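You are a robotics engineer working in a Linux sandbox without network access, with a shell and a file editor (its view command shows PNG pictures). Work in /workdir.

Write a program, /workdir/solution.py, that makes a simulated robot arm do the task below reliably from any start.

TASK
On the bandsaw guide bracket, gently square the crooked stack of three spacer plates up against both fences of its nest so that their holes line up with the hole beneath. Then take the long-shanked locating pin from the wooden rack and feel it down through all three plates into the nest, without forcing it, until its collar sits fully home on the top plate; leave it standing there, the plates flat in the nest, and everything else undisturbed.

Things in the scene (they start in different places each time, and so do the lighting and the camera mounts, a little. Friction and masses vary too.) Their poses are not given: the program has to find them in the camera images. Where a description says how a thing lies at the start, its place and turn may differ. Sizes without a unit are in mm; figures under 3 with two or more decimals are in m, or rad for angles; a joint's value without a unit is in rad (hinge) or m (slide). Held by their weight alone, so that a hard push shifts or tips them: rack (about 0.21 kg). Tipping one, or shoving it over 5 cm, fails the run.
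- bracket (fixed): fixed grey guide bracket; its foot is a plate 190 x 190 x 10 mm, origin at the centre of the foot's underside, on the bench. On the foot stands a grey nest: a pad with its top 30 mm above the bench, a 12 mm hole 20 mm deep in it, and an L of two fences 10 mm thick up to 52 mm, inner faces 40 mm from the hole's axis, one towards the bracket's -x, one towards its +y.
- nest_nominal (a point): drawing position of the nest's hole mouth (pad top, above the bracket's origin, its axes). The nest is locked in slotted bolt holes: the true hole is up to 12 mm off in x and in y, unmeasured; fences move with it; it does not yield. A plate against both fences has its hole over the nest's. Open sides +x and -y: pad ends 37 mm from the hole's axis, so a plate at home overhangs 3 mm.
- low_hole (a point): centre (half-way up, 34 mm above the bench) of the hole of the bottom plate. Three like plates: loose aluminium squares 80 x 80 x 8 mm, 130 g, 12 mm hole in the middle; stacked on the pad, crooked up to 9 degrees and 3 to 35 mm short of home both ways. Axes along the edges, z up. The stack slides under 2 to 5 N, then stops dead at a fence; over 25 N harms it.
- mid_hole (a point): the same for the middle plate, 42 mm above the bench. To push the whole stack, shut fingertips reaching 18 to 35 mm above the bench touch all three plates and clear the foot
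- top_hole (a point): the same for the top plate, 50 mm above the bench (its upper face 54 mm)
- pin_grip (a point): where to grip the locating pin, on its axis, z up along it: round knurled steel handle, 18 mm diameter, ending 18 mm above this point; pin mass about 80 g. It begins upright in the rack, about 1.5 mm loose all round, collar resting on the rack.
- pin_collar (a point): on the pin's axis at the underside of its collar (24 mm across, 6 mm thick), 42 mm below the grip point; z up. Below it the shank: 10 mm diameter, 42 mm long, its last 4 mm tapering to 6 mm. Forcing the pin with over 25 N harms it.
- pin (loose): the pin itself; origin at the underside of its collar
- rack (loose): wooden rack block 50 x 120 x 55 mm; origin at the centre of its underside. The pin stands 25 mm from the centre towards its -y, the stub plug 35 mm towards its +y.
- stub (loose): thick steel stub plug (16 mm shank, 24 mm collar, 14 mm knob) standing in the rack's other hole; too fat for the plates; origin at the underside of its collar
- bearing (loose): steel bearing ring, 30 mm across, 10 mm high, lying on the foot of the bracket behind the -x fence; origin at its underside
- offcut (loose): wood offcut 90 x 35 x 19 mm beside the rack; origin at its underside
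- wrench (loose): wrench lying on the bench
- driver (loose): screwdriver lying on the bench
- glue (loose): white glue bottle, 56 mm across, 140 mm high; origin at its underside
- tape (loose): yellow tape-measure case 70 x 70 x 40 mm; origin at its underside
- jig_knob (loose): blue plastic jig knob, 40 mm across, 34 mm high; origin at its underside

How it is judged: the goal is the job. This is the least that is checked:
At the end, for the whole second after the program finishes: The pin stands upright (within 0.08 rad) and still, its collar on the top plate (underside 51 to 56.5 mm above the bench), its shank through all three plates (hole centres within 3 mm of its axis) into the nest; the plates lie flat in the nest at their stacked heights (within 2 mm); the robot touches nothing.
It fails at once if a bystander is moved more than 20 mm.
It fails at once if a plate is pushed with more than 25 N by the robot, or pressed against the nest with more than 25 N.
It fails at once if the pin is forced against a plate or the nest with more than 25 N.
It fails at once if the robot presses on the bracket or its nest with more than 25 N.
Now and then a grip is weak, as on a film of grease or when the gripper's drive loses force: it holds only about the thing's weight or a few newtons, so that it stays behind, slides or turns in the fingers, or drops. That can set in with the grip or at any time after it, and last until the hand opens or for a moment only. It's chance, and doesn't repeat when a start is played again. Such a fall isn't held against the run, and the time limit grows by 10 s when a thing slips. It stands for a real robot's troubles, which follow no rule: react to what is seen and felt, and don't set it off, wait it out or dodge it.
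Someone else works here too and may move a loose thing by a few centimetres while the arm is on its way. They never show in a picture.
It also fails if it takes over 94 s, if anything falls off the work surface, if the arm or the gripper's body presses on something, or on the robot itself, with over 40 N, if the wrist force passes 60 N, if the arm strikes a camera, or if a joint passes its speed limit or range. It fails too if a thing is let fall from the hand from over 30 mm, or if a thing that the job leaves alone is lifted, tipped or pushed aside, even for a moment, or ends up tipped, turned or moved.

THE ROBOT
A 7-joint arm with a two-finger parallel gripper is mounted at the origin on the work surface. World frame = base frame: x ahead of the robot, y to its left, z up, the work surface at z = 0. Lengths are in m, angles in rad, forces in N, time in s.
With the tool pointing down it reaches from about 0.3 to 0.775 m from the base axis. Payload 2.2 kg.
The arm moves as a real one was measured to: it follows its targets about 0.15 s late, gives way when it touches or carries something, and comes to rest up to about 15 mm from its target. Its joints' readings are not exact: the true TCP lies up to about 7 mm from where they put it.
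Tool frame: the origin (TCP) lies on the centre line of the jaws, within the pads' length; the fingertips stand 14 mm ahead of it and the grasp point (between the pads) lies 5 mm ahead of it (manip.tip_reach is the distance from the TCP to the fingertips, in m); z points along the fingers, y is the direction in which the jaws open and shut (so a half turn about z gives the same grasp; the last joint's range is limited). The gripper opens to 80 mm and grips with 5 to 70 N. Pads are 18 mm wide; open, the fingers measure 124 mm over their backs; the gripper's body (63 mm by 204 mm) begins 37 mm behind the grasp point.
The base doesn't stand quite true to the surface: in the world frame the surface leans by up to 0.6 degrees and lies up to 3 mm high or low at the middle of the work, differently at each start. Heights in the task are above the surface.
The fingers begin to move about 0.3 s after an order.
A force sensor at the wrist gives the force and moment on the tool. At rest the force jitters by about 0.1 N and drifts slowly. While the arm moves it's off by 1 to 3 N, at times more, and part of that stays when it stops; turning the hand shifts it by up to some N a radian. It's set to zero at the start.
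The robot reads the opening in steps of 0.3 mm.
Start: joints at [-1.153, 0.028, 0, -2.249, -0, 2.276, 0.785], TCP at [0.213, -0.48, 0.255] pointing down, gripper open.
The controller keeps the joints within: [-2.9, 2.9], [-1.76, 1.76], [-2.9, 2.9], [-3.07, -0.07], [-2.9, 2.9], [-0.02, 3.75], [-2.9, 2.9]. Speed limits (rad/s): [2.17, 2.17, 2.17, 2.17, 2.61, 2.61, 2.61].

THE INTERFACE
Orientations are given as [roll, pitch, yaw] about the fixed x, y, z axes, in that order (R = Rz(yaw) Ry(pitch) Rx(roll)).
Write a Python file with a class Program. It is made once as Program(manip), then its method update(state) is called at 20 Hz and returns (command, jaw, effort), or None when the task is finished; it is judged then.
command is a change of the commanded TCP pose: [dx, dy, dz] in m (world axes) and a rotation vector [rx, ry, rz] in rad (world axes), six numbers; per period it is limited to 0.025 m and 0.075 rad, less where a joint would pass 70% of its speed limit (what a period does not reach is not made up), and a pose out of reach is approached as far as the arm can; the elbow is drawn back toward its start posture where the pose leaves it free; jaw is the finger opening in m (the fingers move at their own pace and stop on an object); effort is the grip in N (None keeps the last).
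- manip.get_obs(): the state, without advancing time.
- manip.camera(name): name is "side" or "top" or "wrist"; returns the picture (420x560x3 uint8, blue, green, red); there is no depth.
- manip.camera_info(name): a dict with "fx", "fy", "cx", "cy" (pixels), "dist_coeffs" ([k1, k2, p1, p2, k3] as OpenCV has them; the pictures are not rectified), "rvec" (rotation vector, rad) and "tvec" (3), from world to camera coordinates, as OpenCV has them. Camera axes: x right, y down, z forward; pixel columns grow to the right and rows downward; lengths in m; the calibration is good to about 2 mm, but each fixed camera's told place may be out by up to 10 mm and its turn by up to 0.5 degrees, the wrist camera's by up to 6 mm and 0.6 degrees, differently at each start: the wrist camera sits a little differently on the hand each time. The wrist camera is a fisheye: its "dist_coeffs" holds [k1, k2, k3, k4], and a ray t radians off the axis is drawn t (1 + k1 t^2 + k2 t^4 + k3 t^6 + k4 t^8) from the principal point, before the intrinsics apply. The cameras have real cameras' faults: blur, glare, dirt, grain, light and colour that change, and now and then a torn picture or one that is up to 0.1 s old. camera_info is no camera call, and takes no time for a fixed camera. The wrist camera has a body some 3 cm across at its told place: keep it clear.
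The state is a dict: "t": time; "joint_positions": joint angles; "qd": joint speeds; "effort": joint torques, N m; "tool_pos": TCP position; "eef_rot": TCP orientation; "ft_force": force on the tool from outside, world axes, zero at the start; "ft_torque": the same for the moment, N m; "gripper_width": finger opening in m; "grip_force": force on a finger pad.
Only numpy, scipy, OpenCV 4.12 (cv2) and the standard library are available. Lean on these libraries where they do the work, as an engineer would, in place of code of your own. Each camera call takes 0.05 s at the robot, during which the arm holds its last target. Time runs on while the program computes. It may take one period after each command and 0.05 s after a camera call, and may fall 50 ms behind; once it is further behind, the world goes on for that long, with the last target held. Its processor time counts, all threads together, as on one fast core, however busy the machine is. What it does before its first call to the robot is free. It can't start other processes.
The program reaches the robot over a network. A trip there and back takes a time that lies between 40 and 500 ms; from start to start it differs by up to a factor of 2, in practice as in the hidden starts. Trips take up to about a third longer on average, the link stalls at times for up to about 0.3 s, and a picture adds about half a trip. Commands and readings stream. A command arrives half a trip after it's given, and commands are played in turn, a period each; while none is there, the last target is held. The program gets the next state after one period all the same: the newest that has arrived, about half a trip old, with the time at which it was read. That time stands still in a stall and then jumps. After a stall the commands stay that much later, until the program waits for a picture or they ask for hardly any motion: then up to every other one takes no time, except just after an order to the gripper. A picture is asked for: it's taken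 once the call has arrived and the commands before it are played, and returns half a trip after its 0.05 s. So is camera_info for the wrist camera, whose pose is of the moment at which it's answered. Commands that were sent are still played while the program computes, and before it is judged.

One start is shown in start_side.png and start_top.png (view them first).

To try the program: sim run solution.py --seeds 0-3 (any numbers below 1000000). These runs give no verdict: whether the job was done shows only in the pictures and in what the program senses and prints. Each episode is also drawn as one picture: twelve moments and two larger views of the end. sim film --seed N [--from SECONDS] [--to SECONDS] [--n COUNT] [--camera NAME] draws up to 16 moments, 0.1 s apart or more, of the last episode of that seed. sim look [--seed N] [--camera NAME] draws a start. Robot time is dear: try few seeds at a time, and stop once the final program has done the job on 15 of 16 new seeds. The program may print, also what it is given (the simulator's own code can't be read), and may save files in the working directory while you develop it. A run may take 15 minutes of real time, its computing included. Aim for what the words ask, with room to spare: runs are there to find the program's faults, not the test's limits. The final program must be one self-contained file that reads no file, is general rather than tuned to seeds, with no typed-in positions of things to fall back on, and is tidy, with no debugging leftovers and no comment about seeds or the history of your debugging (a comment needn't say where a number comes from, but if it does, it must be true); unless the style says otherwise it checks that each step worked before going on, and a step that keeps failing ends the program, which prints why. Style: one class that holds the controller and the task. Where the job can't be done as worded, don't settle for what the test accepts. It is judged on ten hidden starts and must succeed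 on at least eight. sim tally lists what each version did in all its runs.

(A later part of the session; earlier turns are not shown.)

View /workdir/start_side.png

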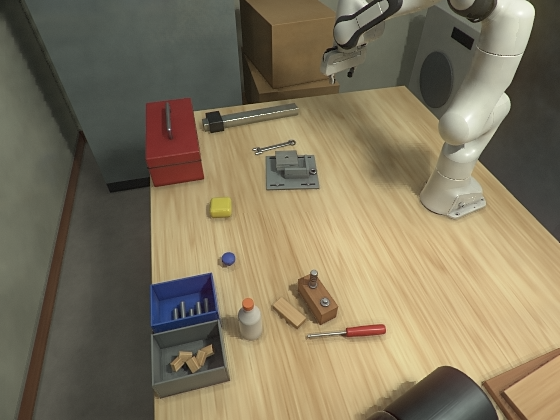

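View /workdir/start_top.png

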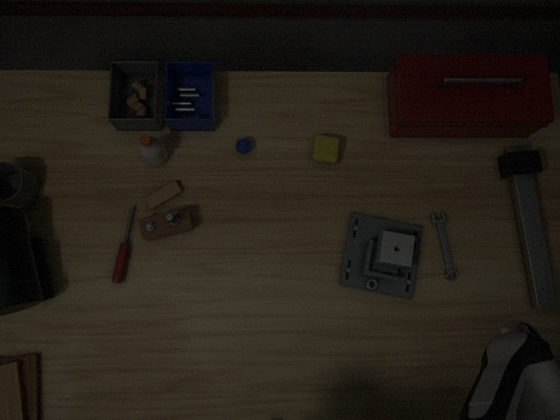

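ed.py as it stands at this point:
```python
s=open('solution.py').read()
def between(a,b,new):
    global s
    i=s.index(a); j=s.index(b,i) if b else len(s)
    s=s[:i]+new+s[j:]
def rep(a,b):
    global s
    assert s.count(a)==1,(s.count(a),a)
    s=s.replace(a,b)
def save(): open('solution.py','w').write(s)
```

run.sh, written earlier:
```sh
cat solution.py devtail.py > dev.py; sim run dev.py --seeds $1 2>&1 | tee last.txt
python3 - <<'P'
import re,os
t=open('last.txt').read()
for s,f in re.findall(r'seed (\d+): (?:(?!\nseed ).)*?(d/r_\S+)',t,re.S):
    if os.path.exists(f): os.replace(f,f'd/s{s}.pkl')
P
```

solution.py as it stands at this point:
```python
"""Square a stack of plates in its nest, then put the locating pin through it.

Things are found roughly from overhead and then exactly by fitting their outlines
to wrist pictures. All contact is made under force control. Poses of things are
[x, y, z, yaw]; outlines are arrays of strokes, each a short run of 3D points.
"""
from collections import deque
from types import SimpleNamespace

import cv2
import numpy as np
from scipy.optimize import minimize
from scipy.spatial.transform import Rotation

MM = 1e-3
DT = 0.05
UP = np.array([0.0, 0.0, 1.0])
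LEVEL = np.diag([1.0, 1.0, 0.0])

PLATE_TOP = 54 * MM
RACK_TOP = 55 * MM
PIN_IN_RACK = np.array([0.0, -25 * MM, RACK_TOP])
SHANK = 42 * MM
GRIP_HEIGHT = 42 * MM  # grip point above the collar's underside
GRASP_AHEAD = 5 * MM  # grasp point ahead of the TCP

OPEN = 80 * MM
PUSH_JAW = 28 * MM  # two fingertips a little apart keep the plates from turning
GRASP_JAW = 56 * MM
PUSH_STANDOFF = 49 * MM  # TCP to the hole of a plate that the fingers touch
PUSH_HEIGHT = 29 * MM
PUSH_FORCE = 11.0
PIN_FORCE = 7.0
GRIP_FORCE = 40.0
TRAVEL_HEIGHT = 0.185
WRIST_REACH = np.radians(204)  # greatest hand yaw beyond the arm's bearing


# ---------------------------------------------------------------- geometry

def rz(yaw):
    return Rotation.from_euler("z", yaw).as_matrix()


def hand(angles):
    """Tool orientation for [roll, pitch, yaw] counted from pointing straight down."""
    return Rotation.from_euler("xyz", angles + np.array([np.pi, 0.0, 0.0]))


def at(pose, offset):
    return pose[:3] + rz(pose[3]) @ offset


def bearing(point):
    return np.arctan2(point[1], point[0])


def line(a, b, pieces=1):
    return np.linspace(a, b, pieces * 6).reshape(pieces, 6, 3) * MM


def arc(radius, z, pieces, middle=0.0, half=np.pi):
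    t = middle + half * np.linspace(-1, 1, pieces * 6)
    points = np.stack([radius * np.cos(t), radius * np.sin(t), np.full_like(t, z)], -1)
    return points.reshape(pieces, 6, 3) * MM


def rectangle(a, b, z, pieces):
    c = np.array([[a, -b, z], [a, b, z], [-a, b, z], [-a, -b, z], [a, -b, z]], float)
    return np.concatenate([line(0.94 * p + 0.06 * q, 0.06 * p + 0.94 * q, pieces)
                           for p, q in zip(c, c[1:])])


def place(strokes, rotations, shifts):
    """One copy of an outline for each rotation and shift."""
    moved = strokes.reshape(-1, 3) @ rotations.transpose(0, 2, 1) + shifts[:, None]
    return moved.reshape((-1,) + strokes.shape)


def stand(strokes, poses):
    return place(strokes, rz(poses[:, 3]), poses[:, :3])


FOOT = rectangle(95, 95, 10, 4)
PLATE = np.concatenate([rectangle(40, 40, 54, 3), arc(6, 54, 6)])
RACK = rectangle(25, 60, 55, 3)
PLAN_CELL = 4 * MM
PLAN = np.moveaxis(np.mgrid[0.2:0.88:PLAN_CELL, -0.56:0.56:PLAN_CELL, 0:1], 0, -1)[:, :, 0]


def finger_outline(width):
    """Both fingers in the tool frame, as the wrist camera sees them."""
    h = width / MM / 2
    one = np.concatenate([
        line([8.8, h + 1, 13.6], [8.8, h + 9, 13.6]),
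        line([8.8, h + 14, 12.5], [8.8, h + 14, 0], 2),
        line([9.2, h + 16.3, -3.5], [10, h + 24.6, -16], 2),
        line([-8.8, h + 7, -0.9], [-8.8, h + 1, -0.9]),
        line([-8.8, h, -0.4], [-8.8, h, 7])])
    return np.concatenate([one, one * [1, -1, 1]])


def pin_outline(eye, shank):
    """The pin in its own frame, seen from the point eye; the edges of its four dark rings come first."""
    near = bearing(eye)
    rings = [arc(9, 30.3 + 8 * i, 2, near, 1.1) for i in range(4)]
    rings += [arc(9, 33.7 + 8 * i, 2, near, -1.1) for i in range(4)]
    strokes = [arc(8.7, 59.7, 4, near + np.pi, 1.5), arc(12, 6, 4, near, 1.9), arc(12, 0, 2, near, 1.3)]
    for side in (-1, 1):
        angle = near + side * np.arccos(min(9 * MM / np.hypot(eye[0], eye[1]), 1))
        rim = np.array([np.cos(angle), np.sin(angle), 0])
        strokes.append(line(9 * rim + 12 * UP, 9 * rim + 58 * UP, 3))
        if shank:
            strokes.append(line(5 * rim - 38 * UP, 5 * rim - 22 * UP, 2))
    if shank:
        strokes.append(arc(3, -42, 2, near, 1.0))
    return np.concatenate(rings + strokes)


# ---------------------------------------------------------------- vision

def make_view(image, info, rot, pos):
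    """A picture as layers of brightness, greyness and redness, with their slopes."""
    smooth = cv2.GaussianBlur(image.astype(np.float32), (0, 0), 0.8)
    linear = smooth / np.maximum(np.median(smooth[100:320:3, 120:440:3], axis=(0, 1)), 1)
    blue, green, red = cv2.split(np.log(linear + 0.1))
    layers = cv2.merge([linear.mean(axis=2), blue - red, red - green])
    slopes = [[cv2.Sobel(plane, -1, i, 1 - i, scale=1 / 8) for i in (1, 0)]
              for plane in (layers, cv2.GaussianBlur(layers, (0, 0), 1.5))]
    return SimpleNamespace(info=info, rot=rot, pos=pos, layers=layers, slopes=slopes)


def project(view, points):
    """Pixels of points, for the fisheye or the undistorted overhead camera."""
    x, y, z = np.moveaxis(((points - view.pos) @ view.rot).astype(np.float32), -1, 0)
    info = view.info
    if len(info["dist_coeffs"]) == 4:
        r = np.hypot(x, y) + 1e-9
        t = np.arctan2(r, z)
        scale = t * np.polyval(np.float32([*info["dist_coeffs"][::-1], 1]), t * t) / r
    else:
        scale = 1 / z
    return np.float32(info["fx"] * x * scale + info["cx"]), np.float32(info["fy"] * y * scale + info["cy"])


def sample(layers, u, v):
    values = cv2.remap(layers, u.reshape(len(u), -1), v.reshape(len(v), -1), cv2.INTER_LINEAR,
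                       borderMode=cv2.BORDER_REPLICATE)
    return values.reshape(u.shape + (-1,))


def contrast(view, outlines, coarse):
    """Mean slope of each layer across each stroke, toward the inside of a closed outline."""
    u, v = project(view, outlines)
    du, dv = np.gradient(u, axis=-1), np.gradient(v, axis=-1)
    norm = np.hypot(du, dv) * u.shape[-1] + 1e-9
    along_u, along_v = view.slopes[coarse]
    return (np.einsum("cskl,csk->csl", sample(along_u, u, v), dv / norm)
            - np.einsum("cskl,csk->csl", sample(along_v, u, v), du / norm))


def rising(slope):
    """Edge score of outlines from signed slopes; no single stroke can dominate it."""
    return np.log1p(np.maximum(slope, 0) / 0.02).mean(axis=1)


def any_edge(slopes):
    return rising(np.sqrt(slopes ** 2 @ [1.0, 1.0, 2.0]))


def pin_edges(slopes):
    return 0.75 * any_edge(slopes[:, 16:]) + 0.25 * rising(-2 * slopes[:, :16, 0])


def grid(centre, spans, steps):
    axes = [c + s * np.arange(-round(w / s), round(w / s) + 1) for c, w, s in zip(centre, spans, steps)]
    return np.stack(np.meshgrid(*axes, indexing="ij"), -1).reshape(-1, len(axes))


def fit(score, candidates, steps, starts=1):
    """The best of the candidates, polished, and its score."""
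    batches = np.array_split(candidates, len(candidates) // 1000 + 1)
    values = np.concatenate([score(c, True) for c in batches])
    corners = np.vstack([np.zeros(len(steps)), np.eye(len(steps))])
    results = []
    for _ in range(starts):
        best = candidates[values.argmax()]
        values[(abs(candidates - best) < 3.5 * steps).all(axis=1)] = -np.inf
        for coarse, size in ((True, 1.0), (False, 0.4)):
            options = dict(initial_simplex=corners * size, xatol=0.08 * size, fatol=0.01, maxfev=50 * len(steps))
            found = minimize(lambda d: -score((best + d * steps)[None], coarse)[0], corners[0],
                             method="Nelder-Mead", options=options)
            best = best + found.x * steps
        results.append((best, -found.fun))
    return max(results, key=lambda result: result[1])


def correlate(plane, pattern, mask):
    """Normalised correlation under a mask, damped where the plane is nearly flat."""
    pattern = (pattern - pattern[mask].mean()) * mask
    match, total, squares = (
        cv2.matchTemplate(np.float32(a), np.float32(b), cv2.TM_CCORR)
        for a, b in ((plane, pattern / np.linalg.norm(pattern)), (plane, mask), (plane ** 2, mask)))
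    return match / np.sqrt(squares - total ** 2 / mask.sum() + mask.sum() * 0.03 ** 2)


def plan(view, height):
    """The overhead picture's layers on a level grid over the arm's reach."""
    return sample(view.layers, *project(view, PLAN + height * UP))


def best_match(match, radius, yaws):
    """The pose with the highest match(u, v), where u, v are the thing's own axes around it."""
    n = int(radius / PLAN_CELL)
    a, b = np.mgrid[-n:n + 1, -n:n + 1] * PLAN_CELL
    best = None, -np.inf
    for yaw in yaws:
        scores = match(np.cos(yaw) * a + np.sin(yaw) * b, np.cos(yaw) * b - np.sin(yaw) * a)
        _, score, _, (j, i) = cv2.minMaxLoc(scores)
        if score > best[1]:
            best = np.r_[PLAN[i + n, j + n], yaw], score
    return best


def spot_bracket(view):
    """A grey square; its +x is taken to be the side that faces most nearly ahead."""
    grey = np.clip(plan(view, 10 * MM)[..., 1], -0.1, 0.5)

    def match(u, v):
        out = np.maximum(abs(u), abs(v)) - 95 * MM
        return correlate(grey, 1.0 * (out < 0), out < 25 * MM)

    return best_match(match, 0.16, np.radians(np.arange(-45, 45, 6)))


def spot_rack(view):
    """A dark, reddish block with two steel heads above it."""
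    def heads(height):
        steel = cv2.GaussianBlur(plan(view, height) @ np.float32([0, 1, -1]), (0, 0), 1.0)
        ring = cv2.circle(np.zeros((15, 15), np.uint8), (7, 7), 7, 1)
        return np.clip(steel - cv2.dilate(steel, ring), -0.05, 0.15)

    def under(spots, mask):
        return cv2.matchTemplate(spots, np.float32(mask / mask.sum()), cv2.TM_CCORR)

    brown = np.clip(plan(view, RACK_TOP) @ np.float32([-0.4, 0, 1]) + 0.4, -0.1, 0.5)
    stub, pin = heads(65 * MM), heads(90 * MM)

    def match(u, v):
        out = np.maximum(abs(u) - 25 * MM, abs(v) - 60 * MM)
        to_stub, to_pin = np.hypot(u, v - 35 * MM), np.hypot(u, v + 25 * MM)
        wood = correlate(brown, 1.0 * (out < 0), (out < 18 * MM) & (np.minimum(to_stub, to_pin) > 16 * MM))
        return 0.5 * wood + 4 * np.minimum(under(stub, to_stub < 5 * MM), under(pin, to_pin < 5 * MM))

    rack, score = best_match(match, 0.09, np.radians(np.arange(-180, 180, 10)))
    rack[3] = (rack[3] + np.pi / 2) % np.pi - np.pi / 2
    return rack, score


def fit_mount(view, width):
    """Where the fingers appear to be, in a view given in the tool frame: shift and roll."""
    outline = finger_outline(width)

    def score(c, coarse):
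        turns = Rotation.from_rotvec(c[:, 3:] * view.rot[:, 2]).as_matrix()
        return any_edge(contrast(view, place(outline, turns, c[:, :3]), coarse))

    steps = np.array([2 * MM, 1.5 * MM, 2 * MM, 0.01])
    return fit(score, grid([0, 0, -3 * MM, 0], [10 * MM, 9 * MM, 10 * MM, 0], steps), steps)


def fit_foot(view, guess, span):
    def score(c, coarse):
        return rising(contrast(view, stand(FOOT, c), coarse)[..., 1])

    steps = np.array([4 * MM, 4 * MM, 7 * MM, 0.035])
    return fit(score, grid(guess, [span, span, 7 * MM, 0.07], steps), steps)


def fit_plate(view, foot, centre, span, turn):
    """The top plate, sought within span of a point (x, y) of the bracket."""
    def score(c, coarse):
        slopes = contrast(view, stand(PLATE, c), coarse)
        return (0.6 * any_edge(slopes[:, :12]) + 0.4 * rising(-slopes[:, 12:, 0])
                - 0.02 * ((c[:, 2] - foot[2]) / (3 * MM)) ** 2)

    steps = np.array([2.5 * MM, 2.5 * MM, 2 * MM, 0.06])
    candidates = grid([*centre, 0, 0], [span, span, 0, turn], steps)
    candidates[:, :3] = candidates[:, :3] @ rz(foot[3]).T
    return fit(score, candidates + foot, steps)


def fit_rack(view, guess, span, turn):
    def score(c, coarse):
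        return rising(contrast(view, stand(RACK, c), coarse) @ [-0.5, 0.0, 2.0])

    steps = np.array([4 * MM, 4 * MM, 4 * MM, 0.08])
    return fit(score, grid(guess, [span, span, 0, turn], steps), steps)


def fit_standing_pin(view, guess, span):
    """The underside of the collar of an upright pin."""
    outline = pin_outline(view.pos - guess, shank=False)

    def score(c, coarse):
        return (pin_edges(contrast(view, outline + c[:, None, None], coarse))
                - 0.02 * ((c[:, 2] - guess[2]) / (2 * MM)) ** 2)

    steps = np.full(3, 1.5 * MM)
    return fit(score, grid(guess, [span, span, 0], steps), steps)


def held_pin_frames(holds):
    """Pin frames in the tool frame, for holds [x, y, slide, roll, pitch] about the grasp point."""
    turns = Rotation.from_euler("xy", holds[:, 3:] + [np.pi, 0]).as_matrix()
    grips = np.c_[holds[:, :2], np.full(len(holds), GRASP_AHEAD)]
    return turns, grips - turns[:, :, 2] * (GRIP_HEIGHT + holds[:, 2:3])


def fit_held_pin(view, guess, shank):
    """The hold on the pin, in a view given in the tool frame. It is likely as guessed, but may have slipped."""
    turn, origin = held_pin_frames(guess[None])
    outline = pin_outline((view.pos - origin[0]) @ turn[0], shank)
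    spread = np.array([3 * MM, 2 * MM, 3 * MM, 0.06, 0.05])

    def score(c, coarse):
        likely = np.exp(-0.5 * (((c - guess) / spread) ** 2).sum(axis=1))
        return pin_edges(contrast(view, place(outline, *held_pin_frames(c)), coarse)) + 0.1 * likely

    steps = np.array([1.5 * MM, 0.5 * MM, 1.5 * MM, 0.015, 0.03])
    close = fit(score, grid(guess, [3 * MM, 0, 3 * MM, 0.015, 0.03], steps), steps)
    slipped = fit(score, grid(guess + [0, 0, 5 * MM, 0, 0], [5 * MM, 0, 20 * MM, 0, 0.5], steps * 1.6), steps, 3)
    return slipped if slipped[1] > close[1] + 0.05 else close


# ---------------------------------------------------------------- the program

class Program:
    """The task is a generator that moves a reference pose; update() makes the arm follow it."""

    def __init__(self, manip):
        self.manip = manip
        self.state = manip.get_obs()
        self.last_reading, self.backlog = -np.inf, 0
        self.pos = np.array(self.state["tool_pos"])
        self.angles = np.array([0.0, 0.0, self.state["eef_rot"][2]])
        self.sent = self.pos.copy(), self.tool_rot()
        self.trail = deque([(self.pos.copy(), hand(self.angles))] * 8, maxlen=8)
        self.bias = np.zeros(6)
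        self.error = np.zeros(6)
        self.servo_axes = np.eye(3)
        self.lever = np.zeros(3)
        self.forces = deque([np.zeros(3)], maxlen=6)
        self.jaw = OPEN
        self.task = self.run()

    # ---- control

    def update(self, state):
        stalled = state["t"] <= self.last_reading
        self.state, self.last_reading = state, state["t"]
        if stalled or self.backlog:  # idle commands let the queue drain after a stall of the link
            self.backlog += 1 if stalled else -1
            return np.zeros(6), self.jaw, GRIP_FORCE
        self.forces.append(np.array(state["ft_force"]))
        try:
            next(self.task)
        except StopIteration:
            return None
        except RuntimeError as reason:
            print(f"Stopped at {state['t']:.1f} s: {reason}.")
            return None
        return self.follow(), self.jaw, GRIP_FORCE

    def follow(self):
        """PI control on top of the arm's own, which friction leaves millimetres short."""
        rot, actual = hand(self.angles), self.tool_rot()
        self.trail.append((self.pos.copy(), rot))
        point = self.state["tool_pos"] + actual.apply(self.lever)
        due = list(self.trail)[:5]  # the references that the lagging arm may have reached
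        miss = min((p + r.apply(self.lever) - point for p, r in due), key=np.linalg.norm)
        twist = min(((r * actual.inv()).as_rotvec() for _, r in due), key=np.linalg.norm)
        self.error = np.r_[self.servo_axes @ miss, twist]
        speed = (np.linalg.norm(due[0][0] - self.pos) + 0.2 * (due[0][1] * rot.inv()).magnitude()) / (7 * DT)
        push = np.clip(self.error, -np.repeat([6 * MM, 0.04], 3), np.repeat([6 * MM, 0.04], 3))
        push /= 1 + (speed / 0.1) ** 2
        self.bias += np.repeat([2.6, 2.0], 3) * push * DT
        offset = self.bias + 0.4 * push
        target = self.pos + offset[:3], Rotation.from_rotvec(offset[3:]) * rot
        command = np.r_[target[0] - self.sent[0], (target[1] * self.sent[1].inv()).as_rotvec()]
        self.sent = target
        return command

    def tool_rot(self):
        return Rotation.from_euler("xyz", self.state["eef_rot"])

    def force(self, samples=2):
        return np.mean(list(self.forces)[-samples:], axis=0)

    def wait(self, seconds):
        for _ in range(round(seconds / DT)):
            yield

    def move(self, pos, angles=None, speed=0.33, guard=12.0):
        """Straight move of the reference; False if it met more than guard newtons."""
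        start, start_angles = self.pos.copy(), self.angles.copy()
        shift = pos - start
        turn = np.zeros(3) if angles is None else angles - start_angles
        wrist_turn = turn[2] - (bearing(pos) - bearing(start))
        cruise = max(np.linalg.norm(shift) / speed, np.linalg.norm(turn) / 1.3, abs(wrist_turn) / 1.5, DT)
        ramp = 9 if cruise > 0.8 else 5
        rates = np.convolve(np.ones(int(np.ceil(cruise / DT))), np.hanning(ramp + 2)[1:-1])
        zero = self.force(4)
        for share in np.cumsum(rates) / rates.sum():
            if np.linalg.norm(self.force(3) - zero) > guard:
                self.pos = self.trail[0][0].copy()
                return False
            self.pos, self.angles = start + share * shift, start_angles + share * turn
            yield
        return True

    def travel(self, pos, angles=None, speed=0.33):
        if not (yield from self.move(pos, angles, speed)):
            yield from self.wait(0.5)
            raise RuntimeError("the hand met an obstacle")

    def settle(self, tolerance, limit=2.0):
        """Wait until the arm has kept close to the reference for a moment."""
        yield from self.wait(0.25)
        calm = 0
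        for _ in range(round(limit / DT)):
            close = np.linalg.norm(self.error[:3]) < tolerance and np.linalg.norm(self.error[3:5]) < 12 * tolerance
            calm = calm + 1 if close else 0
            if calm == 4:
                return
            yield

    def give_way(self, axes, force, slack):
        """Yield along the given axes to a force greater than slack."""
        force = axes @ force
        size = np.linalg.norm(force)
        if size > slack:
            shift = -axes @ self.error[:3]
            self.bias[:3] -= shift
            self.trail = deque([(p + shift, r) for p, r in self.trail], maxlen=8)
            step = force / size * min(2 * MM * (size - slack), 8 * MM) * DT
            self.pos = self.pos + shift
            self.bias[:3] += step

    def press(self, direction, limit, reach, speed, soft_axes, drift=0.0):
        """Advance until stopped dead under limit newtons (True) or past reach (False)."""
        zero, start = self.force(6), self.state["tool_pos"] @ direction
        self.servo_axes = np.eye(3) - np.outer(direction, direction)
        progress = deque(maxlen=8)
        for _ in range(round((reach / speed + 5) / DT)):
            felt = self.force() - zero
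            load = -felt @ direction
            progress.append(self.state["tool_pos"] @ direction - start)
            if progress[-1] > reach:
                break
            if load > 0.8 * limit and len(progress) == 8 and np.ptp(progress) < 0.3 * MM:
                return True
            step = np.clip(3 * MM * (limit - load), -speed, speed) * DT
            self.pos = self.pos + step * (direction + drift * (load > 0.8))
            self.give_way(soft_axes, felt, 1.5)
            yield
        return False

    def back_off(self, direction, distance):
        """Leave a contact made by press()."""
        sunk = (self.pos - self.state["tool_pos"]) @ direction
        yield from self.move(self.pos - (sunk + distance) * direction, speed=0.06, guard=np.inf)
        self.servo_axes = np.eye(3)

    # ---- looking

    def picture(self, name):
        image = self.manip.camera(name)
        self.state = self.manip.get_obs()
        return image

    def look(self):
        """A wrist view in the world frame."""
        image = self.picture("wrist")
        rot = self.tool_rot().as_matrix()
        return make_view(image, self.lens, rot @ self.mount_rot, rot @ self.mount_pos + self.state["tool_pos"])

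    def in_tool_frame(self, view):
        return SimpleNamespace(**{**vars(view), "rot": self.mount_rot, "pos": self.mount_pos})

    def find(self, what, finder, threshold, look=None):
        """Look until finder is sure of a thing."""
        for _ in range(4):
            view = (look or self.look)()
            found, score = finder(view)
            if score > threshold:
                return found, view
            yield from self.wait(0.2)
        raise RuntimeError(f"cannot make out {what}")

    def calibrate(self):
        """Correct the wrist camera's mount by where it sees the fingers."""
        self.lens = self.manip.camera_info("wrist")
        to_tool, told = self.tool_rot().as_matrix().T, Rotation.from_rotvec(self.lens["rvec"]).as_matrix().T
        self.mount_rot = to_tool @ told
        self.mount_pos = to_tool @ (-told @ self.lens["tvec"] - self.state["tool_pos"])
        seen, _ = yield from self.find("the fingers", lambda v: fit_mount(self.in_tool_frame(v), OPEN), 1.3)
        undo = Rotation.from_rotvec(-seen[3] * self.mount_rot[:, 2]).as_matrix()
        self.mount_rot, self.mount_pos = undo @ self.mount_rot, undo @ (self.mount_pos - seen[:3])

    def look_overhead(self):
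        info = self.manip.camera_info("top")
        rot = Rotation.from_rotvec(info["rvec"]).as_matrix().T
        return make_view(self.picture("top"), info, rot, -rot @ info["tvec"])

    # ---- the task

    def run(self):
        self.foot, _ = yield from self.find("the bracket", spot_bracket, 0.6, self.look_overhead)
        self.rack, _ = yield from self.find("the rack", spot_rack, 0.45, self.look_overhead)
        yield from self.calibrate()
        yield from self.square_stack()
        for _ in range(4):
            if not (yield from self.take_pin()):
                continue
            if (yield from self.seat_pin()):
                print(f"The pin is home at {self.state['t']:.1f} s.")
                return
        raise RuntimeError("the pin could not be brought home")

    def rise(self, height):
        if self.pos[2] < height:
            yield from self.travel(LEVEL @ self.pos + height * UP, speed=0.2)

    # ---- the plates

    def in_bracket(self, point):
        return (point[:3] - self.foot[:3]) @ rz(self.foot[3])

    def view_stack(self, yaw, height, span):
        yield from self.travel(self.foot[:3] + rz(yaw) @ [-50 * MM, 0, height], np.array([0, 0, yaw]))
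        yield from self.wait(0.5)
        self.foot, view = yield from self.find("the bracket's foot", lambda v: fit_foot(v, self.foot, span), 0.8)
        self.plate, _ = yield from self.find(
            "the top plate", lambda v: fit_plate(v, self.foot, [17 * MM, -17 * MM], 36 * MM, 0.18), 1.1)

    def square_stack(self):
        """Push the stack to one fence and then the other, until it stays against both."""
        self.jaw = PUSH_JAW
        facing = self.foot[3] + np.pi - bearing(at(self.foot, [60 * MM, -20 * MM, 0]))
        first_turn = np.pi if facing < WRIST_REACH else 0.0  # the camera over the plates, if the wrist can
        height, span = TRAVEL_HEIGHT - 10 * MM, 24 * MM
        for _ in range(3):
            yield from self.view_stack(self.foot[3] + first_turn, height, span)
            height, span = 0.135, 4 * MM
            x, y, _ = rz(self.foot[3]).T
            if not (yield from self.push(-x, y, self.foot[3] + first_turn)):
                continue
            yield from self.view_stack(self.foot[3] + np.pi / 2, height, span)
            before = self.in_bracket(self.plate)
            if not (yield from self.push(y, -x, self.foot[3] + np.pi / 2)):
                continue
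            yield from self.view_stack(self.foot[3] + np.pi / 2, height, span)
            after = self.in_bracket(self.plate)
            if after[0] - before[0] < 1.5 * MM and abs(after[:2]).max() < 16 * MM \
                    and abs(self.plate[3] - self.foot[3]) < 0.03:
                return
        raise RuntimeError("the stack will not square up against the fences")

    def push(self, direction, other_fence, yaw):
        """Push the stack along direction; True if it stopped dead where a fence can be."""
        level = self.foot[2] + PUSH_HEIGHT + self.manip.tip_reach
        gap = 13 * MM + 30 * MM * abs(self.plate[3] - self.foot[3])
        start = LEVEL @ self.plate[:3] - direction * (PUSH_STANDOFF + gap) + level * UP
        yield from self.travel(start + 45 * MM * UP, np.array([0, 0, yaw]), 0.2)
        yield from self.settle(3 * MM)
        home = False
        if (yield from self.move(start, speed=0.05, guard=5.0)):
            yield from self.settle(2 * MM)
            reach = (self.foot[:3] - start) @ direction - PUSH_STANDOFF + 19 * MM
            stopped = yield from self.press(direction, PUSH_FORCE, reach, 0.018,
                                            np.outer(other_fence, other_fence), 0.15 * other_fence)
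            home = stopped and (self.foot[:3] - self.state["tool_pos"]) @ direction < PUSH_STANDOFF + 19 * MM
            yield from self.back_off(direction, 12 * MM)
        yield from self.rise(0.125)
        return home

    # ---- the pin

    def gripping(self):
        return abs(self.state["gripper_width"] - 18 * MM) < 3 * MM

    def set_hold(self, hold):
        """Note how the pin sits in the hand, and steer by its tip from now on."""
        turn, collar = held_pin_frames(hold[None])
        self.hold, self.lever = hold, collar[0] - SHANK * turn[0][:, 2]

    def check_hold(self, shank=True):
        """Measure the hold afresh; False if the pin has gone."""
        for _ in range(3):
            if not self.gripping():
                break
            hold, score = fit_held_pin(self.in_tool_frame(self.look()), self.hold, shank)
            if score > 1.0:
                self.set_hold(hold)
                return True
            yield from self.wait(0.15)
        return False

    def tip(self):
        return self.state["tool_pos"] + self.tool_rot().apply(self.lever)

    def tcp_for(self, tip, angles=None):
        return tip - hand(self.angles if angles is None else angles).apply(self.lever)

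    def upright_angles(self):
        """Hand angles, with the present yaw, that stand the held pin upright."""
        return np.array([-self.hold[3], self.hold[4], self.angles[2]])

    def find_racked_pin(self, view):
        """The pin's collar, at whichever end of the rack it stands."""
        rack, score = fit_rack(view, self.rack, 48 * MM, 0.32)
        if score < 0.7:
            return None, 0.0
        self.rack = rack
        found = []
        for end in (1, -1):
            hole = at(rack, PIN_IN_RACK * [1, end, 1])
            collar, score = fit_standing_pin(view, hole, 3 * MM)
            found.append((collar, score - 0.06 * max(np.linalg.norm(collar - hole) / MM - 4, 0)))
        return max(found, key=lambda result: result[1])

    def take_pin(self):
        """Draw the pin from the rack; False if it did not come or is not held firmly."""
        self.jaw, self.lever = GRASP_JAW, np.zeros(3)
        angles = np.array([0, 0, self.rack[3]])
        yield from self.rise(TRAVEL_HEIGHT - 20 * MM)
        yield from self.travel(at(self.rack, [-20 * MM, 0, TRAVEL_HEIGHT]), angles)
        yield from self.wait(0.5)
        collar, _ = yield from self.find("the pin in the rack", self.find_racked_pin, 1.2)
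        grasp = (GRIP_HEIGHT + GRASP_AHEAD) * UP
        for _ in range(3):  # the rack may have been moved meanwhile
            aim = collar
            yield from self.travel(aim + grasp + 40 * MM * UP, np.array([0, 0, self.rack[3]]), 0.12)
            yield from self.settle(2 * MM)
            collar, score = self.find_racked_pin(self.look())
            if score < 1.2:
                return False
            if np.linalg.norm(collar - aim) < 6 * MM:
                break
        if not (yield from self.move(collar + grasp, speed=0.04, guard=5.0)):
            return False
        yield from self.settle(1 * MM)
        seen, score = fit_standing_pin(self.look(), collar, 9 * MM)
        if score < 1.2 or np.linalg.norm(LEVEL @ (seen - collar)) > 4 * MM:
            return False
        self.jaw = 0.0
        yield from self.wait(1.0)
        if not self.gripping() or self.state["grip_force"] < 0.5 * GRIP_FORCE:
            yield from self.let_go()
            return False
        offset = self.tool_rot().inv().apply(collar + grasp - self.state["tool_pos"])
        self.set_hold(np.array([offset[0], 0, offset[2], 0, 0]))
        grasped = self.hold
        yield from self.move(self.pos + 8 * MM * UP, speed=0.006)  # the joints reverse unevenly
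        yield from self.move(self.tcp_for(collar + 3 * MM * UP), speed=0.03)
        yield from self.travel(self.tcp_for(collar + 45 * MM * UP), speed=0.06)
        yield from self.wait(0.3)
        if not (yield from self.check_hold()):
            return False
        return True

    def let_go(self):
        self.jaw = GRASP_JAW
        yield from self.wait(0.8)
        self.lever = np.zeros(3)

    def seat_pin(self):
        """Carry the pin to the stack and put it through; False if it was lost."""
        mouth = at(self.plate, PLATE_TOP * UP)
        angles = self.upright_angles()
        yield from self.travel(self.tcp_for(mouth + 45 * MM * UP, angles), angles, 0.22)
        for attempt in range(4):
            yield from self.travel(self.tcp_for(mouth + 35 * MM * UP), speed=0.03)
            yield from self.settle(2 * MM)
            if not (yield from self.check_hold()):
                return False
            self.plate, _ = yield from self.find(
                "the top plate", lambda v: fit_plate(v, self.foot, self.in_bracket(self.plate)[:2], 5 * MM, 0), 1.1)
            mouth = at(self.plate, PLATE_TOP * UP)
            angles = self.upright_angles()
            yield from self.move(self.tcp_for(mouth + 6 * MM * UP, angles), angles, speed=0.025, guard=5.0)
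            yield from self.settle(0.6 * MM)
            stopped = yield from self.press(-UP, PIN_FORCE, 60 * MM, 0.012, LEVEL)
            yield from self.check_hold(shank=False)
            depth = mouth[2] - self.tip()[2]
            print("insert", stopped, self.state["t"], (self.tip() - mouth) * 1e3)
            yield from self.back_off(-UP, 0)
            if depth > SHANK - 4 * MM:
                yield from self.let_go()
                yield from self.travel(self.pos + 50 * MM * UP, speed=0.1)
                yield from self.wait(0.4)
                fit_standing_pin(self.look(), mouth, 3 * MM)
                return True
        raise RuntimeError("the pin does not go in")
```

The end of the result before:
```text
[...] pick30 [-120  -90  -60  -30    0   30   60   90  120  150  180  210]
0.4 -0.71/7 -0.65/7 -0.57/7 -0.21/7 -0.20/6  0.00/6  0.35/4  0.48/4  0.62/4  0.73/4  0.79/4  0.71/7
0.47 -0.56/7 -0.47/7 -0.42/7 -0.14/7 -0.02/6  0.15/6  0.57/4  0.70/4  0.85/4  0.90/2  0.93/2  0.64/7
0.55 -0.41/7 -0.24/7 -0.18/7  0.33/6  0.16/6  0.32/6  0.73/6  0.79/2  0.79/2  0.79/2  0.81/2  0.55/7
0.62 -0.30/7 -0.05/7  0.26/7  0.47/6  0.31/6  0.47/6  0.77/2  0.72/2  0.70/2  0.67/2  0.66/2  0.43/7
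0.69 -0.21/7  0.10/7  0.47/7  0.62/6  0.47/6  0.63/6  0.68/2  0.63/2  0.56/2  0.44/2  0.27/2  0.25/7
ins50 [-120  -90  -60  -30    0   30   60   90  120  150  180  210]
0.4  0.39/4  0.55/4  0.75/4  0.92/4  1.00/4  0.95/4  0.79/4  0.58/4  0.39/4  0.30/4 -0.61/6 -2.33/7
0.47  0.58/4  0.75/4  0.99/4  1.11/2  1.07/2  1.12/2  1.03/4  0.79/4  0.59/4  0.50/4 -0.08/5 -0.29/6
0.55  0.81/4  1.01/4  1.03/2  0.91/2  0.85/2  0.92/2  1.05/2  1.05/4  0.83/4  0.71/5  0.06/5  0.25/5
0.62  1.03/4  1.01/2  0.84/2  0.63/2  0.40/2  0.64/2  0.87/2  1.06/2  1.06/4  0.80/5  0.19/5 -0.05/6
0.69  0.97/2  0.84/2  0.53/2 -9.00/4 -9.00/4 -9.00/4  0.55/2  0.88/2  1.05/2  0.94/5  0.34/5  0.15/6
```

```bash
cd /workdir; cp solution.py v2.py; python3 - <<'E'
from ed import *
between('def pin_outline','# ---------------------------------------------------------------- vision','''def pin_outline(eye, shank):
    """The pin in its own frame, seen from the point eye; the edges of its four dark rings come first."""
    near, distance = bearing(eye), max(np.hypot(eye[0], eye[1]), 9 * MM)
    rings = [arc(9, 30.3 + 8 * i, 2, near, 1.1) for i in range(4)]
    rings += [arc(9, 33.7 + 8 * i, 2, near, -1.1) for i in range(4)]
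    strokes = [arc(8.7, 59.7, 4, near + np.pi * (eye[2] > 60 * MM), 1.5),
               arc(12, 6, 4, near, 1.9 if eye[2] > distance else 1.4), arc(12, 0, 2, near, 1.3)]
    hidden = np.clip(14 * eye[2] / distance, 5, 26)  # length of shank behind the collar
    for side in (-1, 1):
        angle = near + side * np.arccos(9 * MM / distance)
        rim = np.array([np.cos(angle), np.sin(angle), 0])
        strokes.append(line(9 * rim + 12 * UP, 9 * rim + 58 * UP, 3))
        if shank:
            strokes.append(line(5 * rim - 38 * UP, 5 * rim - hidden * UP, 2))
    if shank:
        strokes.append(arc(3, -42, 2, near, 1.0))
    return np.concatenate(rings + strokes)


''')
rep('def fit_mount(view','''def spot_fallen_pin(view, earlier, known):
    """A bar that was not there earlier, away from the known places of change."""
    now, before = plan(view, 10 * MM), plan(earlier, 10 * MM)
    change = np.dstack([np.log((now[..., 0] + 0.1) / (before[..., 0] + 0.1)), now[..., 1] - before[..., 1]])
    change -= cv2.GaussianBlur(change, (0, 0), 10)
    change = np.minimum(0.5 * abs(change[..., 0]) + np.maximum(change[..., 1], 0), 0.4)
    change[(PLAN_RADIUS < 0.3) | (PLAN_RADIUS > 0.78) | known] = 0

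    def match(u, v):
        bar = (abs(u) < 45 * MM) & (abs(v) < 8 * MM)
        beside = (abs(u) < 45 * MM) & (abs(abs(v) - 24 * MM) < 7 * MM)
        return cv2.matchTemplate(change, np.float32(bar / bar.sum() - beside / beside.sum()), cv2.TM_CCORR)

    return best_match(match, 0.06, np.radians(np.arange(-90, 90, 10)))


def near(point, radius):
    """The cells of the plan within radius of a point."""
    return np.linalg.norm(PLAN[..., :2] - point[:2], axis=-1) < radius


def clutter(view):
    """The cells of the plan whose colour is not the bench's."""
    tint = cv2.GaussianBlur(plan(view, 20 * MM)[..., 1:], (0, 0), 1.5)
    return abs(tint).max(axis=-1) > 0.22


def clearance(busy):
    return cv2.distanceTransform(np.uint8(~busy), cv2.DIST_L2, 5) * PLAN_CELL


def fit_mount(view''')
rep('''[:, :, 0]
''','''[:, :, 0]
PLAN_RADIUS = np.linalg.norm(PLAN, axis=-1)
''')
rep('def held_pin_frames','''def lying_turns(yaws):
    """Orientations of a pin that rests on its collar and handle, its tip pointing along yaw."""
    return Rotation.from_euler("yz", np.c_[np.full(len(yaws), -np.pi / 2 - 0.055), yaws]).as_matrix()


def fit_lying_pin(view, guess, span, turn):
    """Pose of a lying pin: the underside of its collar, and the direction of its tip."""
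    outline = pin_outline((view.pos - guess[:3]) @ lying_turns(guess[3:])[0], shank=True)

    def score(c, coarse):
        return (pin_edges(contrast(view, place(outline, lying_turns(c[:, 3]), c[:, :3]), coarse))
                - 0.02 * ((c[:, 2] - guess[2]) / (8 * MM)) ** 2)

    steps = np.array([2.5 * MM, 2.5 * MM, 4 * MM, 0.06])
    return fit(score, grid(guess, [span, span, 0, turn], steps), steps, 3)


def held_pin_frames''')
s_=open('solution.py').read()
rep('''    near, distance = bearing(eye)''','''    front, distance = bearing(eye)''')
import ed,re
i=ed.s.index('def pin_outline'); j=ed.s.index('# ---------------------------------------------------------------- vision')
ed.s=ed.s[:i]+re.sub(r'\bnear\b','front',ed.s[i:j])+ed.s[j:]
rep('''        cruise = max(np.linalg.norm(shift) / speed, np.linalg.norm(turn) / 1.3, abs(wrist_turn) / 1.5, DT)
''','''        cruise = max(np.linalg.norm(shift) / speed, np.linalg.norm(turn) / max(4 * speed, 0.5),
                     abs(wrist_turn) / 1.5, DT)
''')
rep('WRIST_REACH = np.radians(204)  # greatest hand yaw beyond the arm\'s bearing','''TURN_RANGE = np.radians([-114, 204])  # hand yaw less the arm's bearing
SLANT = np.radians(40)  # lean of the hand when it takes a lying pin''')
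rep('facing < WRIST_REACH','facing < TURN_RANGE[1]')
rep('TRAVEL_HEIGHT = 0.185\n','TRAVEL_HEIGHT = 0.185\nHOVER = 46 * MM  # of the pin\'s tip above a hole, where the camera tells the two apart\n')
between('    def run(self)','    def rise(','''    def run(self):
        self.parked = self.pos.copy()
        self.foot, self.first_view = yield from self.find("the bracket", spot_bracket, 0.55, self.look_overhead)
        self.rack, _ = yield from self.find("the rack", spot_rack, 0.45, self.look_overhead)
        yield from self.calibrate()
        yield from self.square_stack()
        self.home = self.plate.copy()
        self.racked = True
        for _ in range(6):
            held = yield from (self.draw_pin() if self.racked else self.pick_up_pin())
            if held and (yield from self.seat_pin()):
                print(f"The pin is home at {self.state['t']:.1f} s.")
                return
        raise RuntimeError("the pin could not be brought home")

''')
between('    # ---- the pin\n',None,'''    # ---- the pin in the hand

    def gripping(self):
        return abs(self.state["gripper_width"] - 18 * MM) < 3 * MM

    def firm(self):
        return self.gripping() and self.state["grip_force"] > 0.6 * GRIP_FORCE

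    def close(self):
        """Shut the fingers; False, with them open again, unless they hold the handle firmly."""
        opening, self.jaw = self.jaw, 0.0
        yield from self.wait(0.6 + (opening - 18 * MM) / 0.09)
        if self.firm():
            return True
        yield from self.let_go(opening)
        return False

    def let_go(self, opening=GRASP_JAW):
        self.jaw, self.lever = opening, np.zeros(3)
        yield from self.wait(0.5 + (opening - 18 * MM) / 0.09)

    def set_hold(self, hold):
        """Note how the pin sits in the hand, and steer by its tip from now on."""
        turn, collar = held_pin_frames(hold[None])
        self.hold, self.lever = hold, collar[0] - SHANK * turn[0][:, 2]

    def assume_hold(self, collar, axis):
        """The hold on a pin that was gripped where it was seen."""
        c, a = self.tool_rot().inv().apply([collar - self.state["tool_pos"], axis])
        along = (GRASP_AHEAD - c[2]) / a[2]
        self.set_hold(np.array([c[0] + along * a[0], 0, along - GRIP_HEIGHT, 0, np.arctan2(-a[0], -a[2])]))

    def check_hold(self, shank=True):
        """Measure the hold afresh; False if the pin has gone."""
        for _ in range(3):
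            if not self.gripping():
                break
            hold, score = fit_held_pin(self.in_tool_frame(self.look()), self.hold, shank)
            if score > 1.1:
                self.set_hold(hold)
                return True
            yield from self.wait(0.15)
        return False

    def tip(self):
        return self.state["tool_pos"] + self.tool_rot().apply(self.lever)

    def tcp_for(self, tip, angles=None):
        return tip - hand(self.angles if angles is None else angles).apply(self.lever)

    def upright_angles(self, yaw):
        """Hand angles that stand the held pin upright."""
        roll, pitch = self.hold[3:]
        return np.array([-roll / np.cos(pitch), pitch, yaw])

    # ---- from the rack

    def find_racked_pin(self):
        """The pin's collar, at whichever end of the rack it stands, or None."""
        for _ in range(2):
            view = self.look()
            rack, score = fit_rack(view, self.rack, 48 * MM, 0.32)
            if score < 0.6:
                continue
            self.rack, found = rack, []
            for end in (1, -1):
                hole = at(rack, PIN_IN_RACK * [1, end, 1])
                collar, score = fit_standing_pin(view, hole, 3 * MM)
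                found.append((score - 0.06 * max(np.linalg.norm(collar - hole) / MM - 4, 0), collar))
            score, collar = max(found, key=lambda result: result[0])
            if score > 1.15:
                return collar
        return None

    def reach_pin(self):
        """Bring the open fingers around the racked pin, which may be moved meanwhile; its collar or None."""
        yield from self.rise(TRAVEL_HEIGHT - 20 * MM)
        yield from self.travel(at(self.rack, [-20 * MM, 0, TRAVEL_HEIGHT]), np.array([0, 0, self.rack[3]]))
        yield from self.wait(0.5)
        collar = self.find_racked_pin()
        self.racked = collar is not None
        grasp = (GRIP_HEIGHT + GRASP_AHEAD) * UP
        for _ in range(3):
            if collar is None:
                break
            aim = collar
            yield from self.travel(aim + grasp + 40 * MM * UP, np.array([0, 0, self.rack[3]]), 0.12)
            yield from self.settle(2 * MM)
            collar = self.find_racked_pin()
            if collar is None or np.linalg.norm(collar - aim) > 7 * MM:
                continue
            if not (yield from self.move(collar + grasp, speed=0.04, guard=5.0)):
                break
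            yield from self.settle(1 * MM)
            seen, score = fit_standing_pin(self.look(), collar, 9 * MM)
            return seen if score > 1.15 and np.linalg.norm(LEVEL @ (seen - collar)) < 5 * MM else None
        return None

    def draw_pin(self):
        """Draw the pin from the rack; False if it did not come, or was put back for a better grip."""
        self.jaw, self.lever = GRASP_JAW, np.zeros(3)
        collar = yield from self.reach_pin()
        if collar is None or not ((yield from self.close()) or (yield from self.close())):
            return False
        self.assume_hold(collar, UP)
        start, slide = self.pos.copy(), self.hold[2]
        yield from self.move(start + 9 * MM * UP, speed=0.006)  # slowly, while the joints reverse
        yield from self.move(start + 28 * MM * UP, speed=0.03)
        yield from self.wait(0.3)
        if not ((yield from self.check_hold(shank=False)) and self.firm() and self.hold[2] < slide + 4 * MM):
            if self.gripping():
                yield from self.move(start + max(self.hold[2] - slide, 0) * UP, speed=0.025, guard=4.0)
                yield from self.wait(0.3)
            yield from self.let_go()
            return False
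        yield from self.move(start + (SHANK + 3 * MM) * UP, speed=0.04)
        yield from self.travel(start + (SHANK + HOVER) * UP, speed=0.08)
        yield from self.wait(0.2)
        self.seating_yaw = self.angles[2]
        return (yield from self.check_hold())

    # ---- from the bench, after a fall

    def pick_up_pin(self):
        """Take up a fallen pin, lay it on a clear spot, and take it again at a slant, from which it can be stood up."""
        self.jaw, self.lever = PICK_JAW, np.zeros(3)
        yield from self.rise(TRAVEL_HEIGHT - 20 * MM)
        aside = self.parked * [1, np.sign(self.pos[1] * self.parked[1]), 1]
        yield from self.travel(aside, np.array([0, 0, bearing(aside) + 0.8]), 0.36)
        yield from self.wait(0.3)
        view = self.look_overhead()
        rough, score = spot_fallen_pin(view, self.first_view, near(self.home, 40 * MM) | near(self.rack, 45 * MM))
        if score < 0.05 or not (yield from self.grasp_lying_pin(rough)):
            self.racked = score < 0.05
            return False
        busy = clutter(view) & ~near(rough, 55 * MM) | near(self.rack, 0.11)
        room = np.where((PLAN_RADIUS > 0.38) & (PLAN_RADIUS < 0.62), clearance(busy | near(self.foot, 0.12)), 0)
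        spots = PLAN[room >= min(room.max(), 0.13)]
        spot = spots[(np.linalg.norm(spots - self.pos, axis=1)
                      + np.linalg.norm(spots - self.foot[:3], axis=1)).argmin()]
        room = clearance(busy & ~near(self.foot, 0.16))
        self.seating_yaw = max(bearing(self.foot) + np.radians([85, 115, -85]),
                               key=lambda yaw: room[near(self.foot[:3] + rz(yaw) @ [0.15, 0, 0], 10 * MM)].min())
        return (yield from self.regrip_at_slant(spot + self.foot[2] * UP))

    def touch_down(self):
        """Lower the hand until it touches, and lift it just clear."""
        yield from self.press(-UP, 4.0, 35 * MM, 0.015, np.zeros((3, 3)))
        yield from self.back_off(-UP, 1 * MM)

    def grasp_lying_pin(self, rough):
        """Grip the handle from above, the tip pointing to the camera's side of the hand."""
        def reachable(yaw):
            middle = bearing(rough) + TURN_RANGE.mean()
            turn = (yaw - middle + np.pi) % (2 * np.pi) - np.pi
            return np.array([0, 0, middle + np.clip(turn, *(TURN_RANGE - TURN_RANGE.mean()))])

        def either_way(view):
            middle = rough + [0, 0, self.foot[2] + 14 * MM, 0]
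            return max((fit_lying_pin(view, np.r_[at(middle, [way * 9 * MM, 0, 0]), rough[3] + (way < 0) * np.pi],
                                      25 * MM, 0.18) for way in (1, -1)), key=lambda result: result[1])

        angles = np.array([0, 0, bearing(rough) + 0.8])
        yield from self.travel(rough[:3] + rz(angles[2]) @ [-45 * MM, 0, TRAVEL_HEIGHT - 25 * MM], angles, 0.36)
        yield from self.wait(0.5)
        pin, score = either_way(self.look())
        if score < 0.9:
            return False
        yield from self.travel(at(pin, [-GRIP_HEIGHT, 0, 0.115]), reachable(pin[3]))
        yield from self.travel(at(pin, [-GRIP_HEIGHT, 0, 60 * MM]), speed=0.12)
        yield from self.settle(3 * MM)
        pin, score = fit_lying_pin(self.look(), pin, 10 * MM, 0.12)
        if score < 0.9:
            return False
        if (yield from self.move(at(pin, [-GRIP_HEIGHT, 0, 24 * MM]), speed=0.05, guard=5.0)):
            yield from self.settle(2 * MM, 0.8)
            yield from self.touch_down()
            return (yield from self.close())
        return False

    def regrip_at_slant(self, spot):
        """Lay the pin down at spot, lean the hand back over its handle, and lift it."""
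        yaw = bearing(spot) + np.radians(110)
        yield from self.rise(0.13)
        yield from self.travel(spot + 0.13 * UP, np.array([0, 0, yaw]), 0.3)
        yield from self.travel(spot + 28 * MM * UP, speed=0.12)
        yield from self.wait(0.3)
        if not self.gripping():
            return False
        yield from self.touch_down()
        yield from self.let_go(PICK_JAW)
        grip = self.state["tool_pos"] - (GRASP_AHEAD + 1 * MM) * UP
        angles = np.array([0, -SLANT, yaw])
        yield from self.travel(grip + 14 * MM * UP - hand(angles).apply(GRASP_AHEAD * UP), angles, 0.15)
        yield from self.settle(2 * MM, 1.0)
        yield from self.touch_down()
        if not (yield from self.close()):
            return False
        axis = lying_turns([yaw])[0][:, 2]
        self.assume_hold(grip - GRIP_HEIGHT * axis, axis)
        yield from self.rise(TRAVEL_HEIGHT - 20 * MM)
        yield from self.wait(0.2)
        return (yield from self.check_hold())

    # ---- into the plates

    def seat_pin(self):
        """Carry the pin to the stack and feel it home; False if it was lost on the way."""
        self.racked = False
        for miss in np.array([[0, 0, 0], [0, 0, 0], [2.5, 0, 0], [-2.5, 0, 0], [0, 2.5, 0], [0, -2.5, 0]]) * MM:
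            if not (yield from self.aim_pin()):
                break
            mouth = at(self.plate, PLATE_TOP * UP)
            angles = self.upright_angles(self.seating_yaw)
            above = self.tcp_for(mouth + rz(self.seating_yaw) @ miss + 6 * MM * UP, angles)
            if (yield from self.move(above, angles, speed=0.03, guard=4.0)):
                yield from self.settle(0.6 * MM)
            depth = yield from self.feel_down(mouth)
            if depth is None or depth > SHANK - 4 * MM:
                break
            yield from self.move(self.pos + (max(depth, 0) + 5 * MM) * UP, speed=0.015)
        else:
            raise RuntimeError("the pin does not go in")
        return (yield from self.leave_pin())

    def aim_pin(self):
        """Hover over the stack and measure both the pin and the hole; False if the pin has gone."""
        for _ in range(3):
            angles, lever = self.upright_angles(self.seating_yaw), self.lever
            hover = self.tcp_for(at(self.plate, (PLATE_TOP + HOVER) * UP), angles)
            yield from self.travel(hover, angles, 0.22 if np.linalg.norm(hover - self.pos) > 0.06 else 0.05)
            yield from self.settle(2 * MM)
            if not (yield from self.check_hold()):
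                return False
            if np.linalg.norm(self.lever - lever) < 12 * MM:
                break
        self.plate, _ = yield from self.find(
            "the top plate", lambda v: fit_plate(v, self.foot, self.in_bracket(self.home)[:2], 10 * MM, 0.06), 1.1)
        return True

    def feel_down(self, mouth):
        """Lower the pin, trying around where it catches inside the stack; its depth, or None if it has gone."""
        axes = rz(self.foot[3])
        tries = [self.home[:3] + axes @ offset * MM for offset in ([0, 0, 0], [2.5, 0, 0], [0, -2.5, 0], [2.5, -2.5, 0])]
        while True:
            yield from self.press(-UP, PIN_FORCE, self.tip()[2] - mouth[2] + SHANK + 8 * MM, 0.012, LEVEL)
            held = yield from self.check_hold(shank=self.tip()[2] > mouth[2] - 4 * MM)
            depth = mouth[2] - self.tip()[2]
            print("insert", self.state["t"], (self.tip() - mouth) * 1e3)
            yield from self.back_off(-UP, 0)
            if not held:
                return None
            if not 3 * MM < depth <= SHANK - 4 * MM or not tries:
                return depth
            yield from self.move(self.pos + LEVEL @ (tries.pop(0) - self.tip()) + 1 * MM * UP, speed=0.01, guard=5.0)
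            yield from self.wait(0.6)

    def leave_pin(self):
        """Open the hand and lift it clear; True if the pin stands home."""
        mouth = at(self.plate, PLATE_TOP * UP)
        yield from self.let_go()
        yield from self.rise(mouth[2] + GRIP_HEIGHT + 50 * MM)
        for _ in range(3):
            yield from self.wait(0.4)
            collar, score = fit_standing_pin(self.look(), mouth, 3 * MM)
            if score > 0.95 and np.linalg.norm(collar - mouth) < 5 * MM:
                return True
        return False
''')
rep('GRASP_JAW = 56 * MM\n','GRASP_JAW = 56 * MM\nPICK_JAW = 36 * MM\n')
save()
E
cat >> devtail.py <<'E'
_DROP=DROP_AT
_P2=Program
class Program(_P2):
    """Test only: opens the hand once, part-way through the carry."""
    _t0=None; _dropped=False
    def seat_pin(s):
        if s._t0 is None: s._t0=s.state['t']
        return (yield from super().seat_pin())
    def update(s,st):
        r=super().update(st)
        if r and _DROP and s._t0 and _DROP<st['t']-s._t0<_DROP+.3: return r[0],.03,r[2]
        return r
E
sed -i 's/cat solution.py devtail.py > dev.py/cat solution.py devtail.py | sed "s\/DROP_AT\/${2:-0}\/" > dev.py/' run.sh; bash run.sh 6-7 0.6
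```

```text
seed 6: ran (86.36 s, 3.45 s of it while the program computed)
  peaks (forces smoothed over 0.04 s; joint_speed as a share of its limit): {'wrist_N': 27.01, 'joint_speed': 0.52}
  printed:
    d/r_073424.pkl74771
        0.1 spot_bracket #0 [504.  152.    0.  -52.4] 0.94
        0.4 spot_rack #1 [576.  -72.    0.  174.5] 0.83
        0.8 fit_mount #2 [ 0.4  1.8 -7.3 -3.3] 2.19
        5.1 fit_foot #3 [512.1 146.9  -1.  -91.4] 1.68
        5.4 fit_plate #4 [ 525.   123.     2.3 -115.4] 2.11
       16.5 fit_foot #5 [509.5 149.3  -0.2 -96.6] 1.64
       16.6 fit_plate #6 [498.6 127.6   2.1 -94.4] 2.14
       26.2 fit_foot #7 [510.9 148.4  -0.7 -94.7] 1.62
       26.3 fit_plate #8 [ 500.6  139.1    0.  -102.8] 1.87
       28.9 fit_rack #9 [580.7 -73.7   3.3  97.8] 1.05
       28.9 fit_standing_pin #9 [581.5 -98.9  57.2] 1.49
       28.9 fit_standing_pin #9 [574.6 -40.   58.7] 1.05
       31.6 fit_rack #10 [581.2 -73.    1.9  94.3] 1.07
       31.6 fit_standing_pin #10 [581.8 -98.2  57.1] 1.58
       31.6 fit_standing_pin #10 [582.9 -43.6  57.1] 0.82
       33.9 fit_standing_pin #11 [581.3 -97.1  55.8] 1.82
       38.2 fit_held_pin #12 [-1.   0.1  1.6 -5.  -5.4] 1.77
       40.1 fit_held_pin #13 [ -1.1   0.1   1.8  -1.6 -18.9] 1.78
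       44.5 fit_standing_pin #14 [499.3 133.9  53.8] 0.92
       45.0 fit_standing_pin #15 [499.3 134.1  53.8] 0.94
       45.6 fit_standing_pin #16 [499.1 134.5  53.9] 0.94
       47.8 spot_fallen_pin #17 [500. 184.   0.   0.] 0.19
       50.1 fit_lying_pin #18 [484.2 160.8  16.6 122.1] 1.10
       50.1 fit_lying_pin #18 [ 495.7  159.1    6.8 2981.7] 0.93
       53.4 fit_lying_pin #19 [476.3 157.3  17.2 -63.5] 0.76
       56.3 spot_fallen_pin #20 [500. 184.   0.   0.] 0.19
       58.6 fit_lying_pin #21 [481.6 163.9   9.8 259. ] 1.11
       58.6 fit_lying_pin #21 [ 495.3  158.6    6.4 2988.3] 0.87
       61.3 fit_lying_pin #22 [465.7 170.2   9.1 332.7] 0.86
       64.2 spot_fallen_pin #23 [500. 180.   0.   0.] 0.18
       66.5 fit_lying_pin #24 [483.6 161.   15.6 128. ] 1.07
       66.5 fit_lying_pin #24 [ 494.8  159.9    5.9 2981.1] 0.86
       69.1 fit_lying_pin #25 [465.4 155.9   6.9 -59.6] 0.81
       72.0 spot_fallen_pin #26 [500. 184.   0.   0.] 0.18
       74.4 fit_lying_pin #27 [483.  158.4  11.9 143.7] 1.10
       74.4 fit_lying_pin #27 [ 494.7  158.5    6.4 2990.8] 0.89
       77.0 fit_lying_pin #28 [471.8 167.3  13.2 143.3] 0.75
       79.9 spot_fallen_pin #29 [500. 184.   0.   0.] 0.19
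       82.2 fit_lying_pin #30 [483.5 159.8  14.7 118. ] 1.08
       82.2 fit_lying_pin #30 [ 494.8  158.3    5.3 2995.9] 0.88
       84.8 fit_lying_pin #31 [469.1 161.5   9.1  27.3] 0.73
    Stopped at 84.7 s: the pin could not be brought home.
seed 7: ran (87.83 s, 2.18 s of it while the program computed)
  peaks (forces smoothed over 0.04 s; joint_speed as a share of its limit): {'wrist_N': 13.0, 'joint_speed': 0.71}
  printed:
    d/r_073424.pkl76492
        0.1 spot_bracket #0 [ 604.  -100.     0.  -261.8] 0.93
        0.4 spot_rack #1 [472.  212.    0.  174.5] 0.84
        0.8 fit_mount #2 [ 0.3 -1.8 -4.7 -3.3] 2.26
        5.1 fit_foot #3 [ 605.6 -105.1   -3.8 -211.1] 1.74
        5.3 fit_plate #4 [ 617.1 -131.3   -0.6 -224.8] 2.26
       16.7 fit_foot #5 [ 603.6 -103.2   -2.9 -214.3] 1.72
       16.9 fit_plate #6 [ 599.  -120.3   -1.7 -213.5] 1.90
       24.9 fit_foot #7 [ 603.6 -106.    -2.6 -211.4] 1.70
       25.1 fit_plate #8 [ 601.9 -108.3   -1.7 -211.2] 1.91
       27.9 fit_rack #9 [470.8 213.4  -0.4 197.5] 1.36
       27.9 fit_standing_pin #9 [477.4 189.3  54.5] 1.52
       27.9 fit_standing_pin #9 [466.4 248.5  53.8] 1.15
       29.6 fit_rack #10 [470.3 213.7   0.1 188.1] 1.37
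       29.6 fit_standing_pin #10 [477.6 189.7  55.4] 1.64
       29.6 fit_standing_pin #10 [463.1 238.3  55.5] 0.74
       31.7 fit_standing_pin #11 [477.3 190.4  55.7] 1.68
       35.9 fit_held_pin #12 [-1.3 -0.1 -0.  -0.9 -3.1] 1.62
       37.9 fit_held_pin #13 [-1.4 -0.   0.1 -3.8 -4.6] 1.64
       43.7 fit_standing_pin #14 [ 595.  -105.    52.7] 0.58
       44.3 fit_standing_pin #15 [ 599.8 -113.3   51.8] 0.55
       44.8 fit_standing_pin #16 [ 599.3 -112.7   52.1] 0.56
       47.3 spot_fallen_pin #17 [  604.     56.      0.  -1396.3] 0.32
       50.1 fit_lying_pin #18 [  604.3    46.6     9.9 -1257.3] 1.14
       50.1 fit_lying_pin #18 [ 600.9   64.2   10.3 1795.7] 1.76
       52.4 fit_lying_pin #19 [ 603.1   62.8   10.8 1786.7] 1.30
       70.6 fit_held_pin #20 [ -9.2   0.5  11.2  37.5 911.7] 2.02
       76.3 fit_held_pin #21 [ -9.6   0.4  12.1  33.4 907.1] 1.62
       76.6 fit_plate #22 [ 599.5 -104.9   -1.3 -216.2] 1.62
       84.0 fit_held_pin #23 [ -9.6   0.7  11.6  43.3 915.9] 1.12
    insert 84.0083 [  0.8   0.5 -41.5]
       86.4 fit_standing_pin #24 [ 598.4 -106.5   53.6] 1.48
    The pin is home at 86.4 s.
seed 6 drawn, picture: /workdir/pics/film_12_6.png
seed 7 drawn, picture: /workdir/pics/film_12_7.png
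2 run
```

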